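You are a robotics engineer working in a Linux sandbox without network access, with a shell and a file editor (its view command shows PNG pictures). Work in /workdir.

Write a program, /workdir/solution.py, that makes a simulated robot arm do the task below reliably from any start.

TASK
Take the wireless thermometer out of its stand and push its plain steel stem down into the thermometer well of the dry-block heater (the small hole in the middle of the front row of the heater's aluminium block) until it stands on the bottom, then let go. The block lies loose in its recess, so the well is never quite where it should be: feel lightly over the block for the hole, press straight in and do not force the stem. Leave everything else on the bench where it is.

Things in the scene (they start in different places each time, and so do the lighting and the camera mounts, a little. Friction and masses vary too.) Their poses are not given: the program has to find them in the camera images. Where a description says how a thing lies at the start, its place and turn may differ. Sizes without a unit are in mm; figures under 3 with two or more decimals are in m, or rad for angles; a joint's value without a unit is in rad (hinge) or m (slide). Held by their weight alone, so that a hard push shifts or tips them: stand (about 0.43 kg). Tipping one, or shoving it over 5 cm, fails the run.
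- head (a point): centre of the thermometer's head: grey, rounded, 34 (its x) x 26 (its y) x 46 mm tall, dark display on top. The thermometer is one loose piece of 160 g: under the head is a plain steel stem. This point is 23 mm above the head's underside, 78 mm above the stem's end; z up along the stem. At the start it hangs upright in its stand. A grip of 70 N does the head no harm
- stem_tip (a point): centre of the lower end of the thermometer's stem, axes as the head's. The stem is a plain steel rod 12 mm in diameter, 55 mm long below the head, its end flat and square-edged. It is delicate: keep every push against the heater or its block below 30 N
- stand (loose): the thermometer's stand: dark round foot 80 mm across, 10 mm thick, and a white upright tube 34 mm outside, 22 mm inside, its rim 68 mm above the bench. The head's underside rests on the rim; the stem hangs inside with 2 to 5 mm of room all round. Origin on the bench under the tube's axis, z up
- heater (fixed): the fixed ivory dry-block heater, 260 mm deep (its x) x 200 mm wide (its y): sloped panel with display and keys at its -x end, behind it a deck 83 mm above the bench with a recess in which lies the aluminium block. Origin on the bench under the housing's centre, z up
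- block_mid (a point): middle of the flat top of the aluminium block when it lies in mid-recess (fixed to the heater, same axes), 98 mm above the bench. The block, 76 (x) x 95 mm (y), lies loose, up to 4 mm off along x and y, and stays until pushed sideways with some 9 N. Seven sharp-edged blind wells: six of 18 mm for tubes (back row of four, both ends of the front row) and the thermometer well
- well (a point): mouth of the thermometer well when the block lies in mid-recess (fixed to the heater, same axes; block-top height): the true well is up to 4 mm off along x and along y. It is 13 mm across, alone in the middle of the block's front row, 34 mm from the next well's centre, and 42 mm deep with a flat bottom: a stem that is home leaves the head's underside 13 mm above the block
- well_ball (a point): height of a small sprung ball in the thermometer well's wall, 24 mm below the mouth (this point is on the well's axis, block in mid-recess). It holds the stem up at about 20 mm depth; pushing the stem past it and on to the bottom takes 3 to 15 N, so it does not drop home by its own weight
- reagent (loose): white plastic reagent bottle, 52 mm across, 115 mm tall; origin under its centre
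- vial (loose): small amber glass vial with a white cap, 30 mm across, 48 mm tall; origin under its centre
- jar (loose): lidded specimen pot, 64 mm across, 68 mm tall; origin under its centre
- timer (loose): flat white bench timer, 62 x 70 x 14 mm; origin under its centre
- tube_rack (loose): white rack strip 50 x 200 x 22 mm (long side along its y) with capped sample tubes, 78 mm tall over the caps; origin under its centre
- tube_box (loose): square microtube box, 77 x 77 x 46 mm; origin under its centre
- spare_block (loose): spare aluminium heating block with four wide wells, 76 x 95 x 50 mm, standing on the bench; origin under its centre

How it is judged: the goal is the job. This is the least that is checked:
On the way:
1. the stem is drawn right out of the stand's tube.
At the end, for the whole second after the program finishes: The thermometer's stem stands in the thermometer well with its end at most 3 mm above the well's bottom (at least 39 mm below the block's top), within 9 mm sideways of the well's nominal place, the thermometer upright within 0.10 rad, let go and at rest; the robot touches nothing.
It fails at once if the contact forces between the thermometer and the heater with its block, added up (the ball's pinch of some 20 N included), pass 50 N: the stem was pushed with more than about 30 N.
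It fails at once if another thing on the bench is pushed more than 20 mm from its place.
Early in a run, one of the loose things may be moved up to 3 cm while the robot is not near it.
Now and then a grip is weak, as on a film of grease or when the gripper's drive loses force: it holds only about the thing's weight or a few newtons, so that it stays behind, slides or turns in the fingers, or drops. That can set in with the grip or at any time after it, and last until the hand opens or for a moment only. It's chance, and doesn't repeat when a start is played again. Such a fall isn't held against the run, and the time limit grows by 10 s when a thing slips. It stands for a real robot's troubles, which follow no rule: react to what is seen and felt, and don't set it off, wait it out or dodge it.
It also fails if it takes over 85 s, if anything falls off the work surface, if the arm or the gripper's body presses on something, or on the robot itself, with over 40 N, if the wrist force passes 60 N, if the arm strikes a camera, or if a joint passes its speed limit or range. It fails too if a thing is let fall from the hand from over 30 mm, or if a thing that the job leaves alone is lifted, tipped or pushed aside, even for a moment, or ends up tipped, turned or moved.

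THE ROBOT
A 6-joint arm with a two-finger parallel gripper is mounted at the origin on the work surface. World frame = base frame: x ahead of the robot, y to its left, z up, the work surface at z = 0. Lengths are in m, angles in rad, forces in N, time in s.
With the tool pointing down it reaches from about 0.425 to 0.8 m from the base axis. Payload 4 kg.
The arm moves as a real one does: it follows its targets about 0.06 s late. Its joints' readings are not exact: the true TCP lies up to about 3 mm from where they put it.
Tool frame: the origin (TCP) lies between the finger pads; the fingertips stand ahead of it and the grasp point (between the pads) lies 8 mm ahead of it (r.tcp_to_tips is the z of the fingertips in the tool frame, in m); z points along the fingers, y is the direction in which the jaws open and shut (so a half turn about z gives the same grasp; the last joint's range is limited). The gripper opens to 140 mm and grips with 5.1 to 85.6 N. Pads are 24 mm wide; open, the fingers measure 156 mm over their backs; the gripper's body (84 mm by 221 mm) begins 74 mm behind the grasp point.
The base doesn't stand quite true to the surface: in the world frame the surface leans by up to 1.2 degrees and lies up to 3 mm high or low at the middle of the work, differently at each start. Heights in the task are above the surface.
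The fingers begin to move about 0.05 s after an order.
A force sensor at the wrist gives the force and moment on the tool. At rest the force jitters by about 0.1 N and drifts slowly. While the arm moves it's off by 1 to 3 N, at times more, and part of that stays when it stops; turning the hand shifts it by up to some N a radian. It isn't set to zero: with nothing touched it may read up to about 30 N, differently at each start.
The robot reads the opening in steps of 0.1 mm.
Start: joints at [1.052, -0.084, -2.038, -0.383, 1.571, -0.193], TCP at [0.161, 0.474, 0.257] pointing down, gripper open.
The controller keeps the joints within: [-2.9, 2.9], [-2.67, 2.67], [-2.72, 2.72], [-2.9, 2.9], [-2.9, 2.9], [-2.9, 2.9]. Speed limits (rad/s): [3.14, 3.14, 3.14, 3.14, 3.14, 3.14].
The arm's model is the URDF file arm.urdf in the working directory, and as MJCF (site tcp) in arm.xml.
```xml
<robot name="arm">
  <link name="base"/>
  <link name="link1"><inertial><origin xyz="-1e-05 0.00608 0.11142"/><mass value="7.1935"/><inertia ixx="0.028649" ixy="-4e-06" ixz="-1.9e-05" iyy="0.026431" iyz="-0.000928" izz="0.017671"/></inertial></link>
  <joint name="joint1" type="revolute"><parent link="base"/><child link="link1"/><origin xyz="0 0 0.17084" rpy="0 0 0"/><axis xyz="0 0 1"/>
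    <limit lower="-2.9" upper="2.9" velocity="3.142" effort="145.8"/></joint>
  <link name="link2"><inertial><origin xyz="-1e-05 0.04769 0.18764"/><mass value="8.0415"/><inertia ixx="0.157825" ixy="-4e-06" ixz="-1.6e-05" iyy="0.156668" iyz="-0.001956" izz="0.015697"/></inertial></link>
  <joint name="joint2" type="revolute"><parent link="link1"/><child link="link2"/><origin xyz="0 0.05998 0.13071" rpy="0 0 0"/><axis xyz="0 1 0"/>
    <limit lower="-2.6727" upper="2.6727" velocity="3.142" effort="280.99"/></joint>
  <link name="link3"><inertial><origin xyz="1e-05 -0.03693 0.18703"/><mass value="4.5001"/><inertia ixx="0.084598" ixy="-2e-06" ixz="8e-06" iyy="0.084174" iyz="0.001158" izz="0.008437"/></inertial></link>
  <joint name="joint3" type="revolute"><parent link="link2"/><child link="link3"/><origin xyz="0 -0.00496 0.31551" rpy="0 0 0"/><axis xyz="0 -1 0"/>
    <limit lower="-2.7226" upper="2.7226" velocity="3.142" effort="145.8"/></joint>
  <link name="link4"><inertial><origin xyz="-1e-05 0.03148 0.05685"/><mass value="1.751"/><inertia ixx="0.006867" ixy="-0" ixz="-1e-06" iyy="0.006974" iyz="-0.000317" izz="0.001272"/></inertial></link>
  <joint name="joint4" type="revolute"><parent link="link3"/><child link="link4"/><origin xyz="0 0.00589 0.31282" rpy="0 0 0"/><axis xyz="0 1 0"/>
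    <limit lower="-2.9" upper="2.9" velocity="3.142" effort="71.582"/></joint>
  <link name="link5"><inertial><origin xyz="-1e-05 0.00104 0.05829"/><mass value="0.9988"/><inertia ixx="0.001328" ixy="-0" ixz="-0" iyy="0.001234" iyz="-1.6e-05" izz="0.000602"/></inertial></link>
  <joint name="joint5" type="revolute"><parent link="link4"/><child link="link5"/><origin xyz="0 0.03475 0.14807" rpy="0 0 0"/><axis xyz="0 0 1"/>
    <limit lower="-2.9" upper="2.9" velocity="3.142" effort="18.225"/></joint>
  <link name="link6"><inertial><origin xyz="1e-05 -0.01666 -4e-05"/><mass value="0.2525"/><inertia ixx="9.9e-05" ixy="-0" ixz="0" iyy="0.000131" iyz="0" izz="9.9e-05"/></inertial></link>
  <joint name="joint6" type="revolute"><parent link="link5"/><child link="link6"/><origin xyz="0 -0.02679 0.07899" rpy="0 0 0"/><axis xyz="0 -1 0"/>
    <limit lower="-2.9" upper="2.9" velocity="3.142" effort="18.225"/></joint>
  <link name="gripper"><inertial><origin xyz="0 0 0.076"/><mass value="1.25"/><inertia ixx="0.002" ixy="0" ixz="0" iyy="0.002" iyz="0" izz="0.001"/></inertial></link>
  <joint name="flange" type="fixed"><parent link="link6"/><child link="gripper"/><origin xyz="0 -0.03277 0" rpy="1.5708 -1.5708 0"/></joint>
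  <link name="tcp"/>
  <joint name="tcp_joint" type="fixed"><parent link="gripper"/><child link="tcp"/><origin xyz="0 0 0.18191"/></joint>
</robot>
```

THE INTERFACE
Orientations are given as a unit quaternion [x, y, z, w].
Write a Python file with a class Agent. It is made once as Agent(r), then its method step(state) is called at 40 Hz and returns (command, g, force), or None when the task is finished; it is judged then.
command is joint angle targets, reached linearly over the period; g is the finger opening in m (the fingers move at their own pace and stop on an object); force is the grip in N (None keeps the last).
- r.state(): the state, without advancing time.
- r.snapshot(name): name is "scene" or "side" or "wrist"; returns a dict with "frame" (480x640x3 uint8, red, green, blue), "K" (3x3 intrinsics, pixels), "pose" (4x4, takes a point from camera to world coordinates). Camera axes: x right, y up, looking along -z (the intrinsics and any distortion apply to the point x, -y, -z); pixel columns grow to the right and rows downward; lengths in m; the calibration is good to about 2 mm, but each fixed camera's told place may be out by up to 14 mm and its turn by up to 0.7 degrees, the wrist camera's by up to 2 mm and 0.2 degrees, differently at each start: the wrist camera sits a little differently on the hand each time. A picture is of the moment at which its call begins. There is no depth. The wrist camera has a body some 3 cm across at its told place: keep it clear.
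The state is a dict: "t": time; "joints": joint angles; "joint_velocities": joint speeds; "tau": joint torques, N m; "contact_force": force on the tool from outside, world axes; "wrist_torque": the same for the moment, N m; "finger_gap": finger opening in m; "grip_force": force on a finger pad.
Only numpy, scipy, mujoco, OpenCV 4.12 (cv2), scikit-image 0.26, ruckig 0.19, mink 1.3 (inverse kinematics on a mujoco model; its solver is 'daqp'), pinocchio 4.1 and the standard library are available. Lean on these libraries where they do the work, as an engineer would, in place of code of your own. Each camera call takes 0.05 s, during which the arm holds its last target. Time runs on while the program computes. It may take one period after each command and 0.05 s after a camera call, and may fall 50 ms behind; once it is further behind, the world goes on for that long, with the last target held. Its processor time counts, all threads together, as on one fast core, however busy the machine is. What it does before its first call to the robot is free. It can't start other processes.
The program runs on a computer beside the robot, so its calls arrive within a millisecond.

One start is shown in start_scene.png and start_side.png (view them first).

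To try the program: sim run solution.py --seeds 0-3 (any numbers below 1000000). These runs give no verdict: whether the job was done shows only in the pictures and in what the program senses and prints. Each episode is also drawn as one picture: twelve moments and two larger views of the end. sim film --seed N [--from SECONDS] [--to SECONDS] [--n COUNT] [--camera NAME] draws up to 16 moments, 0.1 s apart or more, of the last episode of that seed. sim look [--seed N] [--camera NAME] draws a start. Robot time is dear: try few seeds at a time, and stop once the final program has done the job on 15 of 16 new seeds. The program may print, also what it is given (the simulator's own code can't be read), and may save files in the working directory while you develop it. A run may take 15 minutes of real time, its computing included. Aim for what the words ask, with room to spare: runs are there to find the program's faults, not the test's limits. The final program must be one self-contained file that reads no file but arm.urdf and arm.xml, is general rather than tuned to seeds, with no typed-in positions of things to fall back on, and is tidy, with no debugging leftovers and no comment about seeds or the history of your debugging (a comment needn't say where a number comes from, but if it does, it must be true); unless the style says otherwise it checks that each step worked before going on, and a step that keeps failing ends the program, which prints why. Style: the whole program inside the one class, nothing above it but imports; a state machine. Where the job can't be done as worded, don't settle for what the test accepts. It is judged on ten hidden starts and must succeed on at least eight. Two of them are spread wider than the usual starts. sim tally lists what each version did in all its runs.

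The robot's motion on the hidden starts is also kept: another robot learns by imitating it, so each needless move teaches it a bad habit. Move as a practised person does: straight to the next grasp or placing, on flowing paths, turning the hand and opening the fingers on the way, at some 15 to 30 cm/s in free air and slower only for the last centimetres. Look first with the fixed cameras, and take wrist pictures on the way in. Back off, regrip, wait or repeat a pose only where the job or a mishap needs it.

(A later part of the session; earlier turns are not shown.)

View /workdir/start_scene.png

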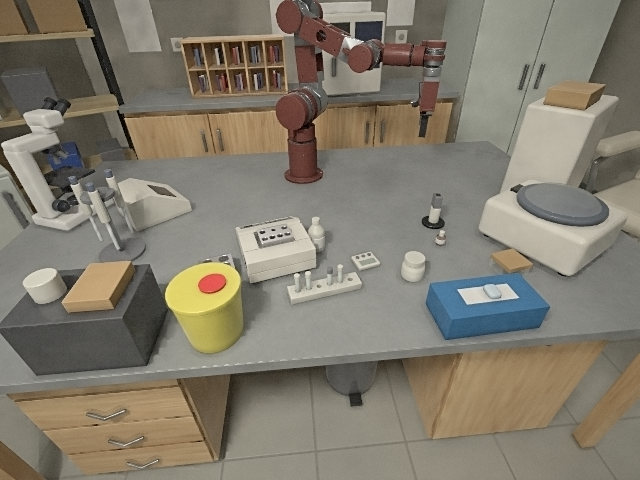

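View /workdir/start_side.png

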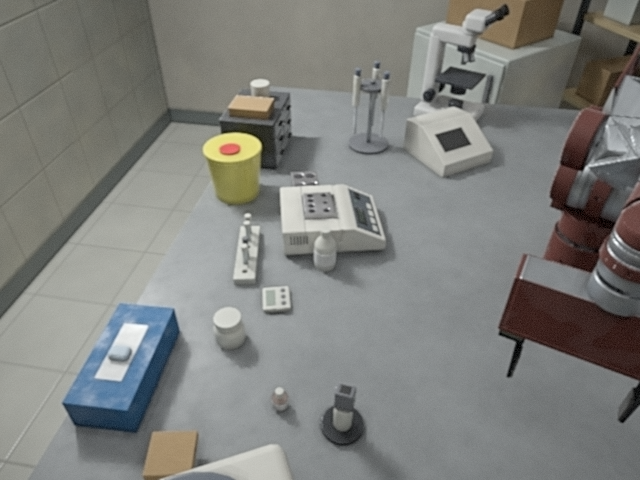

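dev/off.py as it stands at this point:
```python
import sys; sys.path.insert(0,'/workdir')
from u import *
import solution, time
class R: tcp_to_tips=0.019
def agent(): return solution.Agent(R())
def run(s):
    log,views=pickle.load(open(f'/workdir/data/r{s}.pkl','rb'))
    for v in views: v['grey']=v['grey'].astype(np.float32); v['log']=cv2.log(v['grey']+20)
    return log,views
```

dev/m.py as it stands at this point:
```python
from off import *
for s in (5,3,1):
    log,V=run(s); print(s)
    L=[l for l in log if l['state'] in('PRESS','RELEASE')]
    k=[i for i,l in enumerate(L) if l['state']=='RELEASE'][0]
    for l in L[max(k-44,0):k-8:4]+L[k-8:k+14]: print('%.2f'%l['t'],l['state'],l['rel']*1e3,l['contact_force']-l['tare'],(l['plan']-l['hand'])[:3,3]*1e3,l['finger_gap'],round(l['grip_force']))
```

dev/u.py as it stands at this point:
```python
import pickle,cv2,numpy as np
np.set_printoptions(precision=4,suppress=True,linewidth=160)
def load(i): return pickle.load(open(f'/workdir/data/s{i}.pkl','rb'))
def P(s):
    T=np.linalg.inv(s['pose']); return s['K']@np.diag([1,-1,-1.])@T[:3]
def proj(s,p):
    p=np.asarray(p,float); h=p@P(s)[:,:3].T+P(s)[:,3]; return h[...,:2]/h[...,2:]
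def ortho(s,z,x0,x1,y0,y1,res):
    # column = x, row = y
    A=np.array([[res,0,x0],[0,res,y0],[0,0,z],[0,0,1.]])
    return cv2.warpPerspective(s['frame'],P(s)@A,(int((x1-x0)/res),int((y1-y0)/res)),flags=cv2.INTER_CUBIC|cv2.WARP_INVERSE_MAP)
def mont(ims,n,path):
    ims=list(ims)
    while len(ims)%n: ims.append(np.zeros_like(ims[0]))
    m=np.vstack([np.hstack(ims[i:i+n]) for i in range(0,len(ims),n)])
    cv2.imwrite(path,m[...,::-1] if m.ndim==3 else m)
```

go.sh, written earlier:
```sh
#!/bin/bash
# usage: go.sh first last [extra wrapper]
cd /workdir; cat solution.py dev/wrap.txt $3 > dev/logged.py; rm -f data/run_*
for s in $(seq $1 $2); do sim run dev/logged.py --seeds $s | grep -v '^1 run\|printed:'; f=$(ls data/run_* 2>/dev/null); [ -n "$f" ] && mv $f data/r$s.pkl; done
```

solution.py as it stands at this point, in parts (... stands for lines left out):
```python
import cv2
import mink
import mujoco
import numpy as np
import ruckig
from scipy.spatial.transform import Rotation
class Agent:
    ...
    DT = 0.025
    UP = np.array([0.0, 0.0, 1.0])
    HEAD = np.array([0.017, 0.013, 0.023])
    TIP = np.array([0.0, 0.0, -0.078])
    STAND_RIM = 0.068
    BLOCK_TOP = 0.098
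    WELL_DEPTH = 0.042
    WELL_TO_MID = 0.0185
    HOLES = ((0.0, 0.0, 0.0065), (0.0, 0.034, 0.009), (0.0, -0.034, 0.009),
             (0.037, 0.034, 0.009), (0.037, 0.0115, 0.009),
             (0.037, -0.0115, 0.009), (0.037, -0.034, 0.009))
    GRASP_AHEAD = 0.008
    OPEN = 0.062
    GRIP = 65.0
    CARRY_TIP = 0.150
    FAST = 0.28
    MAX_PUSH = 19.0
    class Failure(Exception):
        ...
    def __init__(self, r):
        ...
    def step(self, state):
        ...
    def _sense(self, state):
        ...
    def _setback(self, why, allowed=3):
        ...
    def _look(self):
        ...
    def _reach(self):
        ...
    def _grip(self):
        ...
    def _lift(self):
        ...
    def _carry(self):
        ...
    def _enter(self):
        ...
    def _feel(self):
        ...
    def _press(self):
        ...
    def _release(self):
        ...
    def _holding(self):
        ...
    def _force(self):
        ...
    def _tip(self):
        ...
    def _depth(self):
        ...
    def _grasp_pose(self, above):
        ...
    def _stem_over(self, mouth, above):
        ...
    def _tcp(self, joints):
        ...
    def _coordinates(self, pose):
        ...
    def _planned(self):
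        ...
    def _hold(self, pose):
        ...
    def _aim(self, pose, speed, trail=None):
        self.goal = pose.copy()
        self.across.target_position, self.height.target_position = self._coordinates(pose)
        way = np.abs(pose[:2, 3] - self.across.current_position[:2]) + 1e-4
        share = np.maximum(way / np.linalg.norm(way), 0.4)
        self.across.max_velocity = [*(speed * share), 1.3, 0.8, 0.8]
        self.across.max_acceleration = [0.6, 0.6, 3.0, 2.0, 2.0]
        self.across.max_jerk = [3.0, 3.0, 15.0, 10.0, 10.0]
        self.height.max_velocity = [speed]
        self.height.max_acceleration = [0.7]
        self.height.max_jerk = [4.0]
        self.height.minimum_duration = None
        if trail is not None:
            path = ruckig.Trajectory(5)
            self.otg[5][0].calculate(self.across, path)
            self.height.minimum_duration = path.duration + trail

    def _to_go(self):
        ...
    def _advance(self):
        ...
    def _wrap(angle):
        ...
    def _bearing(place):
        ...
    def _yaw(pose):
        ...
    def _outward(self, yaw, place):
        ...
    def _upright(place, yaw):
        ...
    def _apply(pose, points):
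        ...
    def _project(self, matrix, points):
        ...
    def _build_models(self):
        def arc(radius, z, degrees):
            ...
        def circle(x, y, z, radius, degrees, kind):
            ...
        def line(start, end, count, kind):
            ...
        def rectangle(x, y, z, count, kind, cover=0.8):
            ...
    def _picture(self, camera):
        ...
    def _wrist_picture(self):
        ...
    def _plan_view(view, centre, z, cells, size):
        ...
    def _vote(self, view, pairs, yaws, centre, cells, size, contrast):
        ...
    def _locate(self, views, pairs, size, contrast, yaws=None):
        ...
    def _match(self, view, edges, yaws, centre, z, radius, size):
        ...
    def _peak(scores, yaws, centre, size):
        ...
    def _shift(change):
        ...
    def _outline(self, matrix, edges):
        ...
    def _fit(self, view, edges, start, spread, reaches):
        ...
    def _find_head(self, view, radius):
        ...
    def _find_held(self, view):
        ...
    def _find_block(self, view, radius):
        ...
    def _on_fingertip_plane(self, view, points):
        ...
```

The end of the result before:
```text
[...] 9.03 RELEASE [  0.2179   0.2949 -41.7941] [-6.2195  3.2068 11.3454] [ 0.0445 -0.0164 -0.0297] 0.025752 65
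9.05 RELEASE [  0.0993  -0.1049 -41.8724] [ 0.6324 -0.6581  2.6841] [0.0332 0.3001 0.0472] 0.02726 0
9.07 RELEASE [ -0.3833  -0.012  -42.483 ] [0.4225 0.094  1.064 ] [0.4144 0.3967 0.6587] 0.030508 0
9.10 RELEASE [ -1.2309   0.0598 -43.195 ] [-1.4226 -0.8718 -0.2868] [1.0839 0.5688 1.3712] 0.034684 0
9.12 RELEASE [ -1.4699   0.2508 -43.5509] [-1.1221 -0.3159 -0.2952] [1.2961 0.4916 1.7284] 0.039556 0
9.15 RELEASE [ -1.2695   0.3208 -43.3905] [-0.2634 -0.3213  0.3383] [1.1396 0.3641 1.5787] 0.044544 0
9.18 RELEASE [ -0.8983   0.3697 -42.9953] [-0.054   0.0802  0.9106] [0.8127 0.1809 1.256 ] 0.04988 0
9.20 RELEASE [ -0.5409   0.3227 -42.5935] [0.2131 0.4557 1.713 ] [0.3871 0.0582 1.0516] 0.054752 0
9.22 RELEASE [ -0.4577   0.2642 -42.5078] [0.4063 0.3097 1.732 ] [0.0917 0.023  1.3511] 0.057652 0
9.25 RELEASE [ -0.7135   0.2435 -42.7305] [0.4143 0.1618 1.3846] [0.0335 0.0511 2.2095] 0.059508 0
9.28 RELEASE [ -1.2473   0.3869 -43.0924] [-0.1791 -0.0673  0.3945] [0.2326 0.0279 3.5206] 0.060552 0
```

```bash
cd /workdir; sim film --seed 7 --from 6.5 --to 30 --n 12 --camera side
```

View /workdir/pics/film_24_7.png

```text
picture: /workdir/pics/part_1_7.png
```

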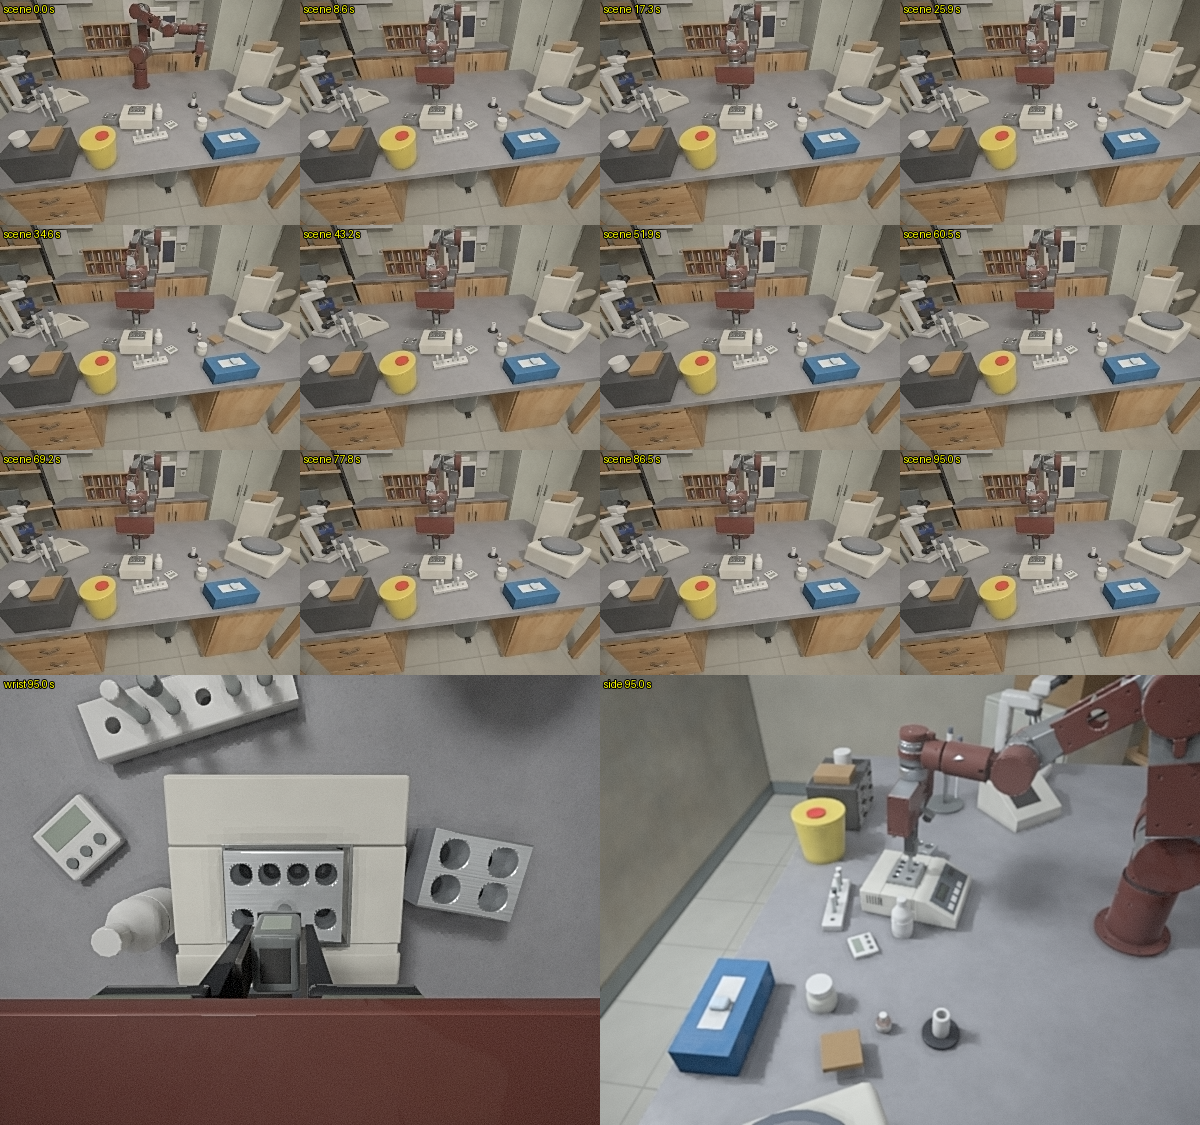

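```bash
cd /workdir; sim film --seed 7 --from 5.5 --to 10 --n 16 --camera wrist; python -c "
import cv2
im=cv2.imread('pics/part_2_7.png'); print(im.shape)
import numpy as np
t=[cv2.resize(im[r*225+70:r*225+170,c*300+100:c*300+180],None,fx=3,fy=3,interpolation=cv2.INTER_CUBIC) for r in range(4) for c in range(4)]
cv2.imwrite('pics/m.png',np.vstack([np.hstack(t[:8]),np.hstack(t[8:])]))"
```

View /workdir/pics/m.png

```text
picture: /workdir/pics/part_2_7.png
(900, 1200, 3)
```

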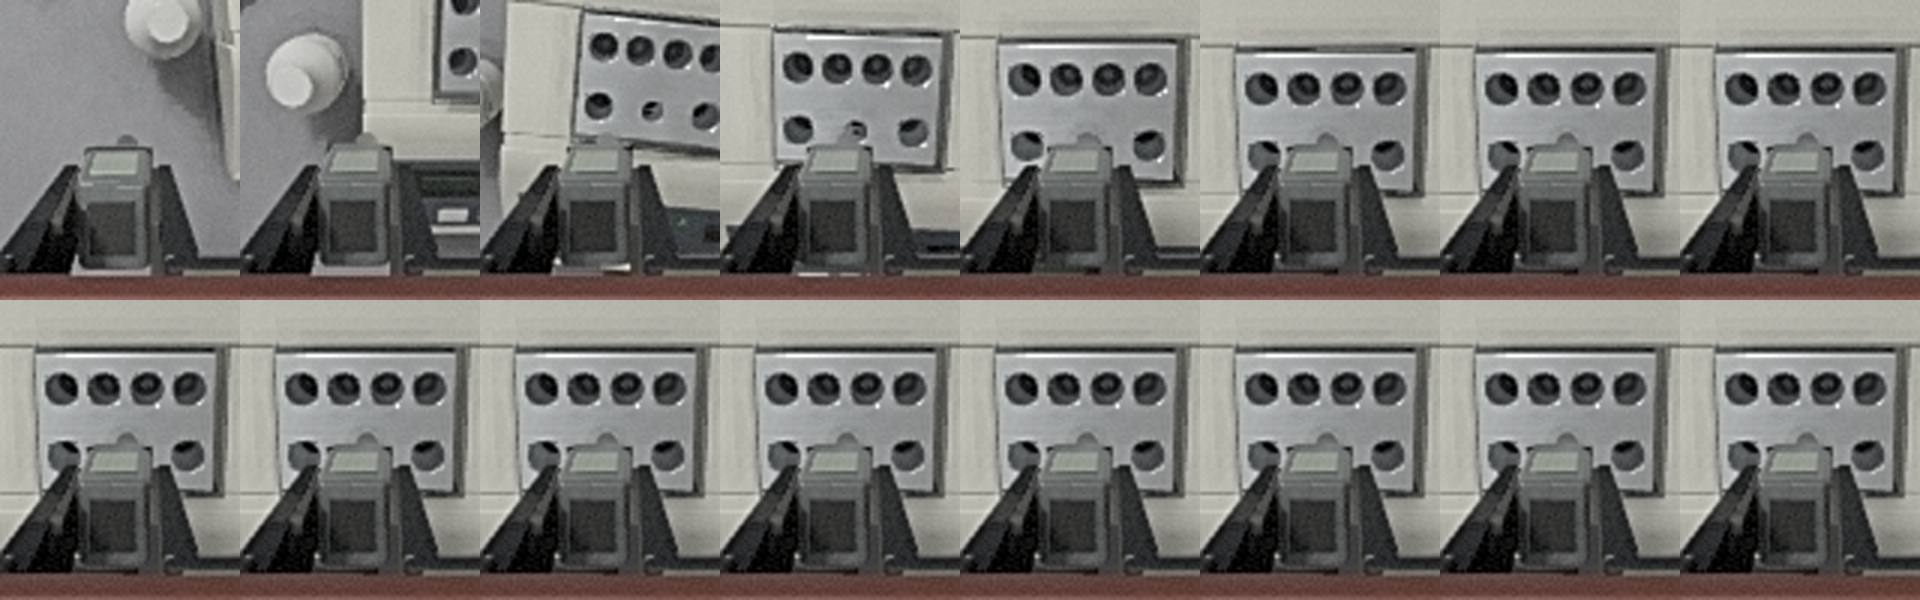

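```bash
cd /workdir; cat > dev/m.py <<'E'
from off import *
from scipy.spatial.transform import Rotation
ims=[]
for s in (0,2,3,4,5):
    log,V=run(s); a=agent()
    for v in [v for v in V if v['state']=='CARRY'][:2]:
        a.held=np.diag([1,-1,-1,1.]); a.held[2,3]=.007; a.tip_score=0; h=a._find_held(v)
        M=v['matrix']@v['hand']@h
        k=9; x0,y0=262,232
        im=cv2.resize(v['grey'][y0:y0+112,x0:x0+68],None,fx=k,fy=k,interpolation=cv2.INTER_CUBIC); im=np.clip((np.maximum(im,0)/255.)**0.7*270,0,255).astype(np.uint8); im=np.dstack([im]*3)
        pts=np.vstack([a.display[:,:3],a.stem_end[:,:3],[(.017,y,-.0215) for y in np.linspace(-.013,.013,9)],[(-.0165,y,.022) for y in np.linspace(-.013,.013,9)]])
        for u in a._project(M,pts): cv2.circle(im,tuple(np.rint((u-[x0,y0]+.5)*k-.5).astype(int).tolist()),2,(255,0,0),-1)
        ims.append(cv2.resize(im,None,fx=.62,fy=.62,interpolation=cv2.INTER_AREA))
        # profile along the near face
        xs=np.arange(.012,.0195,.0005); g=[cv2.remap(v['grey'],a._project(M,np.array([[(x,y,-.0215) for y in (-.008,-.007,-.006,-.005,-.004)]])).astype(np.float32),None,cv2.INTER_CUBIC).mean() for x in xs]
        print(s,np.round(g))
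mont(ims,5,'pics/m.png')
E
python dev/m.py
```

View /workdir/pics/m.png

```text
0 [121. 120. 122. 124. 122. 118.  49.  82. 125. 137. 185. 185. 182. 182. 182.]
0 [122. 121. 111.  41.  96. 126. 137. 166. 163. 156. 155. 150. 149. 150. 158.]
2 [131. 129. 132. 137. 111.  81. 147. 135. 127. 137. 142. 140. 141. 143. 142.]
2 [104. 103. 104. 110.  88.  60. 122. 113. 106. 126. 140. 141. 141. 141. 143.]
3 [126. 127. 127. 129. 124.  98.  58. 109. 127. 127. 125. 125. 125. 127. 126.]
3 [128. 128. 130. 134. 129. 101.  61. 116. 129. 146. 158. 156. 155. 156. 156.]
4 [ 90.  93.  89.  85.  88.  62.  38.  84.  94. 115. 124. 124. 123. 124. 126.]
4 [128. 127. 124. 122. 123.  80.  60. 127. 137. 157. 158. 165. 169. 171. 173.]
5 [107. 109. 110. 117. 109.  67.  50.  96. 111. 131. 143. 141. 138. 138. 138.]
5 [ 92.  90.  91.  98.  89.  44.  36.  67.  87. 153. 198. 185. 181. 182. 183.]
```

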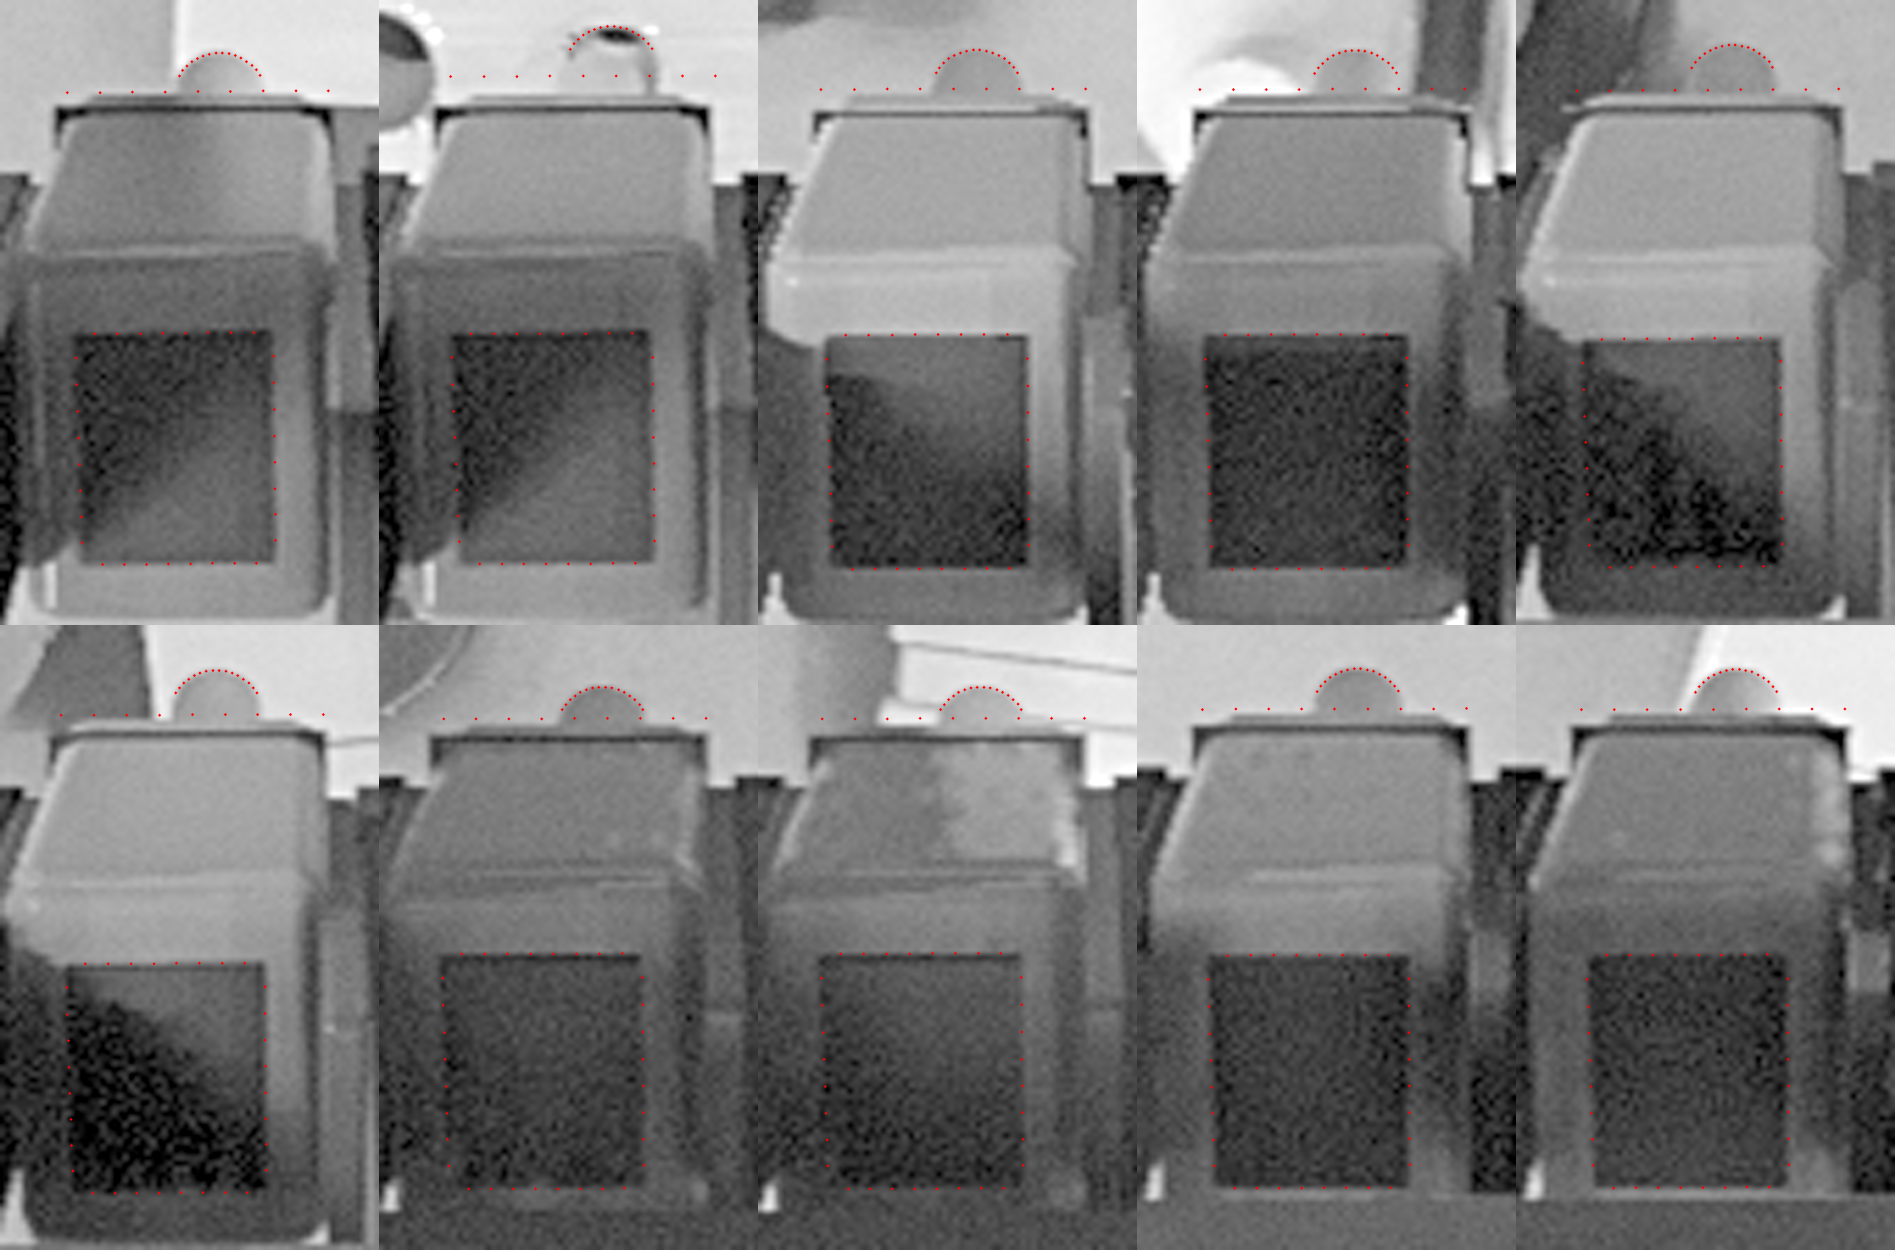

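```bash
cd /workdir; python - <<'E'
s=open('solution.py').read()
s=s.replace("""        self.goal = pose.copy()
""","""        self.goal = pose.copy()
        for plan in (self.across, self.height):
            plan.current_velocity = np.round(plan.current_velocity, 9)
            plan.current_acceleration = np.round(plan.current_acceleration, 9)
            plan.current_position = np.round(plan.current_position, 9)
""").replace("self.across.target_position, self.height.target_position = self._coordinates(pose)","self.across.target_position, self.height.target_position = (np.round(c, 9) for c in self._coordinates(pose))")
open('solution.py','w').write(s)
E
cat > dev/drop0.txt <<'E'
_L=Agent
class Agent(_L):
    def _carry(s):
        s._aim(s._stem_over(s.block, s.CARRY_TIP - s.BLOCK_TOP), s.FAST)
        d=np.random.default_rng().choice([0.22,0.3,0.02,0.18])
        while s._to_go()>d: yield
        s.opening=0.03; print('drop',d,s.hand[:3,3])
        for i in range(10): yield
        s._aim(s._planned(),s.FAST); s.opening=0.08
        for i in range(50): yield
        out=[s.r.snapshot(n) for n in ('wrist','side','scene')]
        pickle.dump(out,open(f'data/drop_{time.time():.0f}.pkl','wb'))
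        return 'DONE'
E
dev/go.sh 8 11 dev/drop0.txt | grep -v 'head\|held'; cat > dev/m.py <<'E'
from u import *
import glob
mont([pickle.load(open(f,'rb'))[k]['frame'] for k in (0,1) for f in sorted(glob.glob('data/drop_*'))],4,'pics/m.png')
E
python dev/m.py
```

View /workdir/pics/m.png

```text
seed 8: ran (7.79 s, 0.22 s of it while the program computed)
  peaks (forces smoothed over 0.04 s; joint_speed as a share of its limit): {'wrist_N': 9.89, 'joint_speed': 0.4}
    0.00 LOOK  gap 140.5 sq 0
    0.34 REACH  gap 140.5 sq 0
    2.99 GRIP  gap 61.9 sq 0
    3.29 LIFT  gap 25.8 sq 65
    3.92 CARRY  gap 25.8 sq 65
    drop 0.18 [0.47 0.1  0.24]
    6.34 DONE  gap 80.0 sq 0
seed 8 drawn, picture: /workdir/pics/film_25_8.png
seed 9: ran (7.75 s)
  peaks (forces smoothed over 0.04 s; joint_speed as a share of its limit): {'wrist_N': 9.03, 'joint_speed': 0.35}
    0.00 LOOK  gap 140.5 sq 0
    0.12 REACH  gap 140.5 sq 0
    2.58 GRIP  gap 61.9 sq 0
    2.88 LIFT  gap 25.8 sq 65
    3.50 CARRY  gap 25.8 sq 65
    drop 0.3 [0.48 0.08 0.24]
    6.30 DONE  gap 80.0 sq 0
seed 9 drawn, picture: /workdir/pics/film_26_9.png
seed 10: ran (8.62 s, 0.3 s of it while the program computed)
  peaks (forces smoothed over 0.04 s; joint_speed as a share of its limit): {'wrist_N': 9.19, 'joint_speed': 0.34}
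    0.00 LOOK  gap 140.5 sq 0
    0.35 REACH  gap 140.5 sq 0
    2.80 GRIP  gap 61.9 sq 0
    3.10 LIFT  gap 25.8 sq 65
    3.73 CARRY  gap 25.8 sq 65
    drop 0.02 [ 0.56 -0.11  0.24]
    7.10 DONE [-0.02  0.2  52.02] gap 80.0 sq 0
seed 10 drawn, picture: /workdir/pics/film_27_10.png
seed 11: ran (7.95 s, 0.07 s of it while the program computed)
  peaks (forces smoothed over 0.04 s; joint_speed as a share of its limit): {'wrist_N': 8.93, 'joint_speed': 0.32}
    0.00 LOOK  gap 140.5 sq 0
    0.20 REACH  gap 140.5 sq 0
    3.00 GRIP  gap 61.9 sq 0
    3.30 LIFT  gap 25.8 sq 65
    3.90 CARRY  gap 25.8 sq 65
    drop 0.3 [0.49 0.07 0.24]
    6.50 DONE  gap 80.0 sq 0
seed 11 drawn, picture: /workdir/pics/film_28_11.png
```

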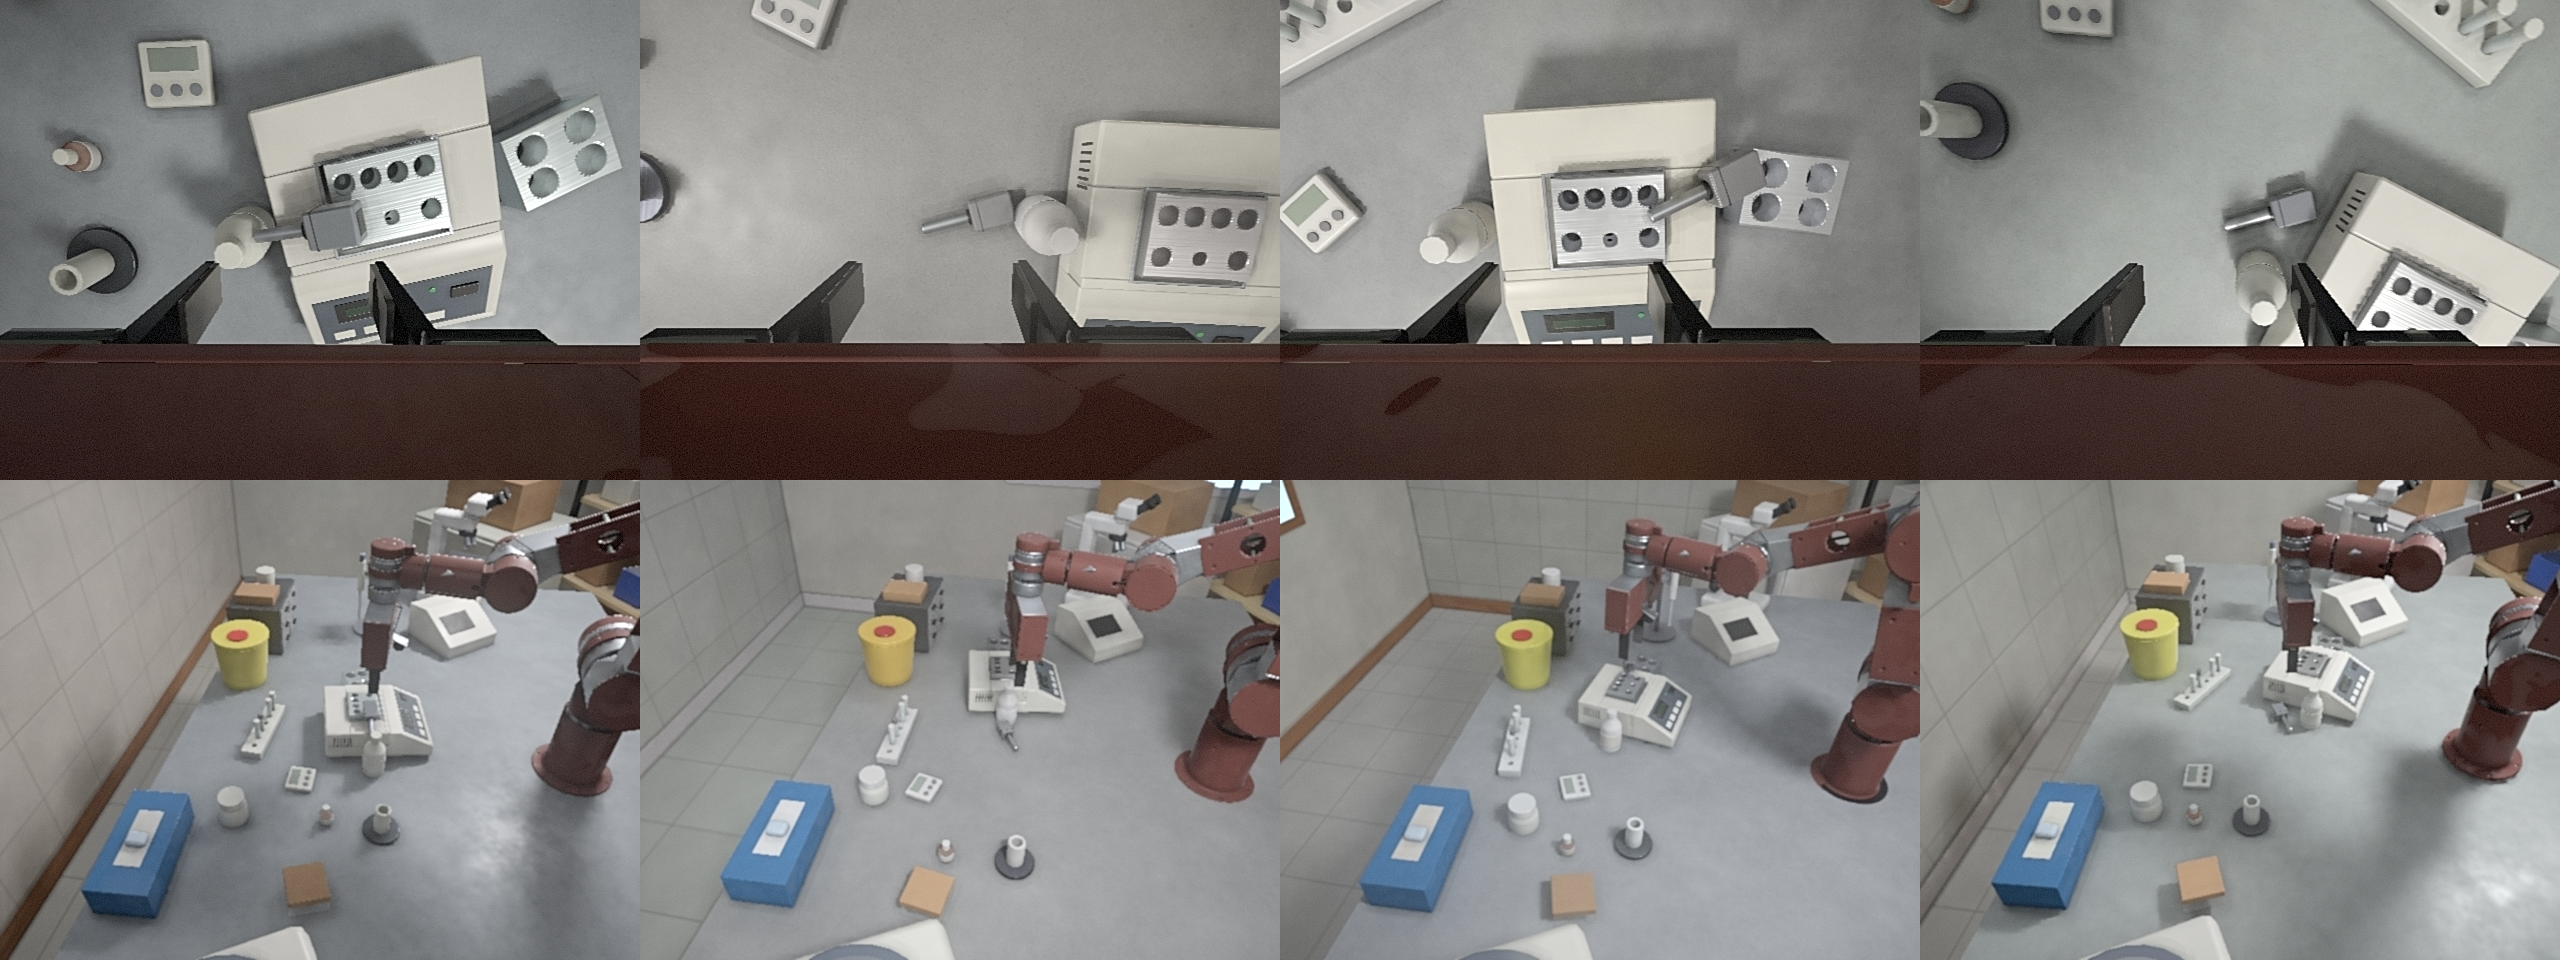

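```bash
cd /workdir; cat > dev/m.py <<'E'
from off import *
import glob
a=agent()
def mk(shot):
    g=cv2.cvtColor(shot['frame'],cv2.COLOR_RGB2GRAY).astype(np.float32)
    return dict(grey=g,log=cv2.log(g+20),matrix=P(shot),camera=shot['pose'])
def line(s,e,n):
    t=np.subtract(e,s)/np.linalg.norm(np.subtract(e,s)); return [(*p,0,*t,0,0) for p in np.linspace(s,e,n)]
def lying(w,o=-.0275):
    return np.array([r for s in (1,-1) for r in line((o-.018,s*w),(o+.018,s*w),7)+line((o+.028,s*.006),(o+.074,s*.006),9)+line((o+.023,s*.009),(o+.023,s*.012),2)]+line((o-.023,-.01),(o-.023,.01),5)+line((o+.078,-.002),(o+.078,.002),2))
ims=[];ims2=[]
for f in sorted(glob.glob('data/drop_*')):
    shot=pickle.load(open(f,'rb'))[0]; v=mk(shot); c=v['camera'][:2,3]-[0.03,0]; yaws=np.arange(36)*np.pi/18; im=shot['frame'].copy()
    for z in (.015,.105):
      for w in (.014,.018):
        t=time.process_time(); S=a._match(v,lying(w),yaws,c,z,.17,.003); p,y,sc=a._peak(S,yaws,c,.003)
        M=S.max(0); k=np.unravel_index(M.argmax(),M.shape); cv2.circle(M,(int(k[1]),int(k[0])),12,0,-1)
        print(f,z,w,p,np.degrees(y),'%.2f second %.2f'%(sc,M.max()),time.process_time()-t)
        for u in a._project(v['matrix']@a._upright([*p,z],y),lying(w)[:,:3]): cv2.circle(im,tuple(u.round().astype(int).tolist()),1,(255,0,0) if z<.1 else (0,0,255),-1)
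    ims.append(im[:350])
    ims2.append(ortho(shot,.115,c[0]-.15,c[0]+.1,c[1]-.16,c[1]+.16,.0005)[:639,:350].transpose(1,0,2))
    ims2[-1]=cv2.resize(np.ascontiguousarray(ims2[-1]),(640,350))
mont(ims+ims2,2,'pics/m.png')
E
python dev/m.py
```

View /workdir/pics/m.png

```text
data/drop_1799218880.pkl 0.015 0.014 [ 0.5461 -0.0568] 290.0 0.59 second 0.54 0.4516548200000001
data/drop_1799218880.pkl 0.015 0.018 [ 0.4981 -0.0088] 10.0 0.59 second 0.54 0.12654434900000022
data/drop_1799218880.pkl 0.105 0.014 [ 0.3931 -0.1108] 270.0 0.54 second 0.53 0.09670513199999986
data/drop_1799218880.pkl 0.105 0.018 [ 0.3931 -0.1108] 270.0 0.57 second 0.54 0.11036428499999973
data/drop_1799218903.pkl 0.015 0.014 [ 0.497  -0.0299] 119.99999999999999 0.57 second 0.52 0.0973855419999996
data/drop_1799218903.pkl 0.015 0.018 [ 0.503  -0.0269] 119.99999999999999 0.60 second 0.53 0.10988331099999993
data/drop_1799218903.pkl 0.105 0.014 [0.695  0.1231] 0.0 0.55 second 0.50 0.09612784500000027
data/drop_1799218903.pkl 0.105 0.018 [0.692  0.1351] 0.0 0.58 second 0.52 0.09622650099999985
data/drop_1799218923.pkl 0.015 0.014 [ 0.444 -0.196] 20.0 0.63 second 0.55 0.09783654099999994
data/drop_1799218923.pkl 0.015 0.018 [ 0.45  -0.073] 70.0 0.58 second 0.53 0.09574765499999982
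data/drop_1799218923.pkl 0.105 0.014 [0.54  0.008] 119.99999999999999 0.56 second 0.55 0.11413876700000003
data/drop_1799218923.pkl 0.105 0.018 [ 0.603 -0.154] 270.0 0.60 second 0.58 0.12807009999999996
data/drop_1799218944.pkl 0.015 0.014 [ 0.4833 -0.0626] 109.99999999999999 0.71 second 0.63 0.09531238500000017
data/drop_1799218944.pkl 0.015 0.018 [ 0.4833 -0.0626] 109.99999999999999 0.74 second 0.64 0.0944314799999999
data/drop_1799218944.pkl 0.105 0.014 [ 0.4203 -0.1076] 210.00000000000003 0.67 second 0.58 0.08175154599999956
data/drop_1799218944.pkl 0.105 0.018 [ 0.4203 -0.1076] 210.00000000000003 0.58 second 0.53 0.08287893600000018
```

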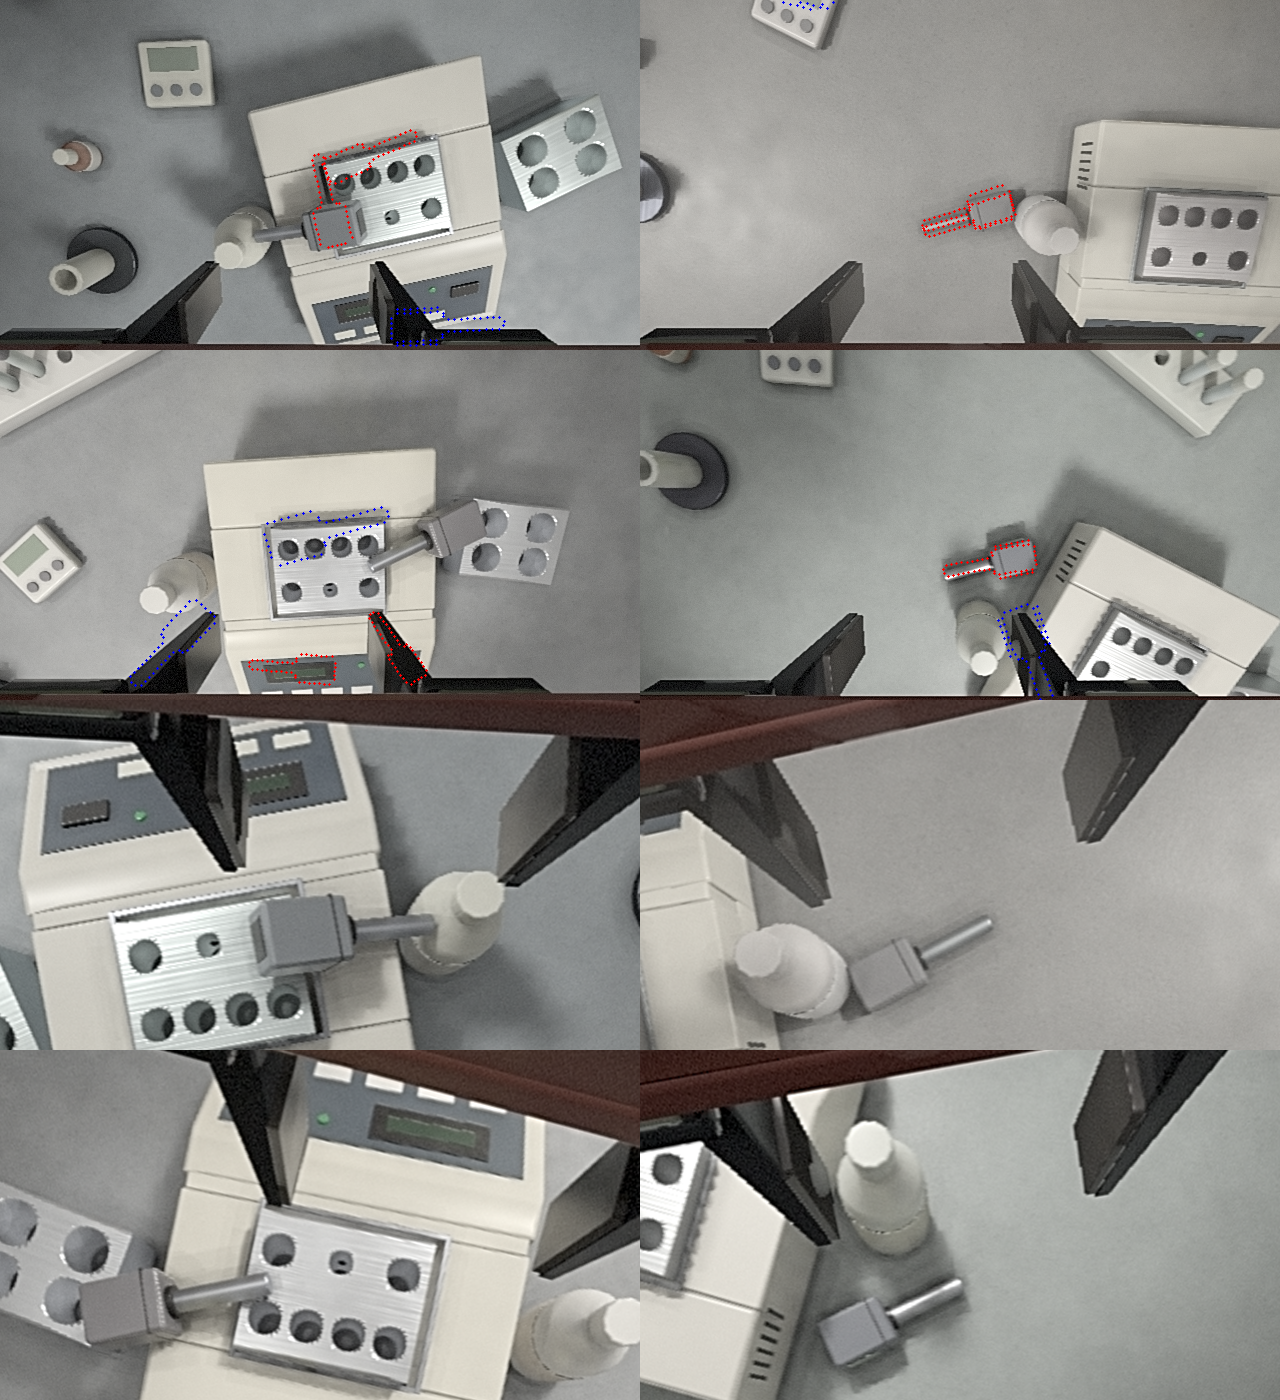

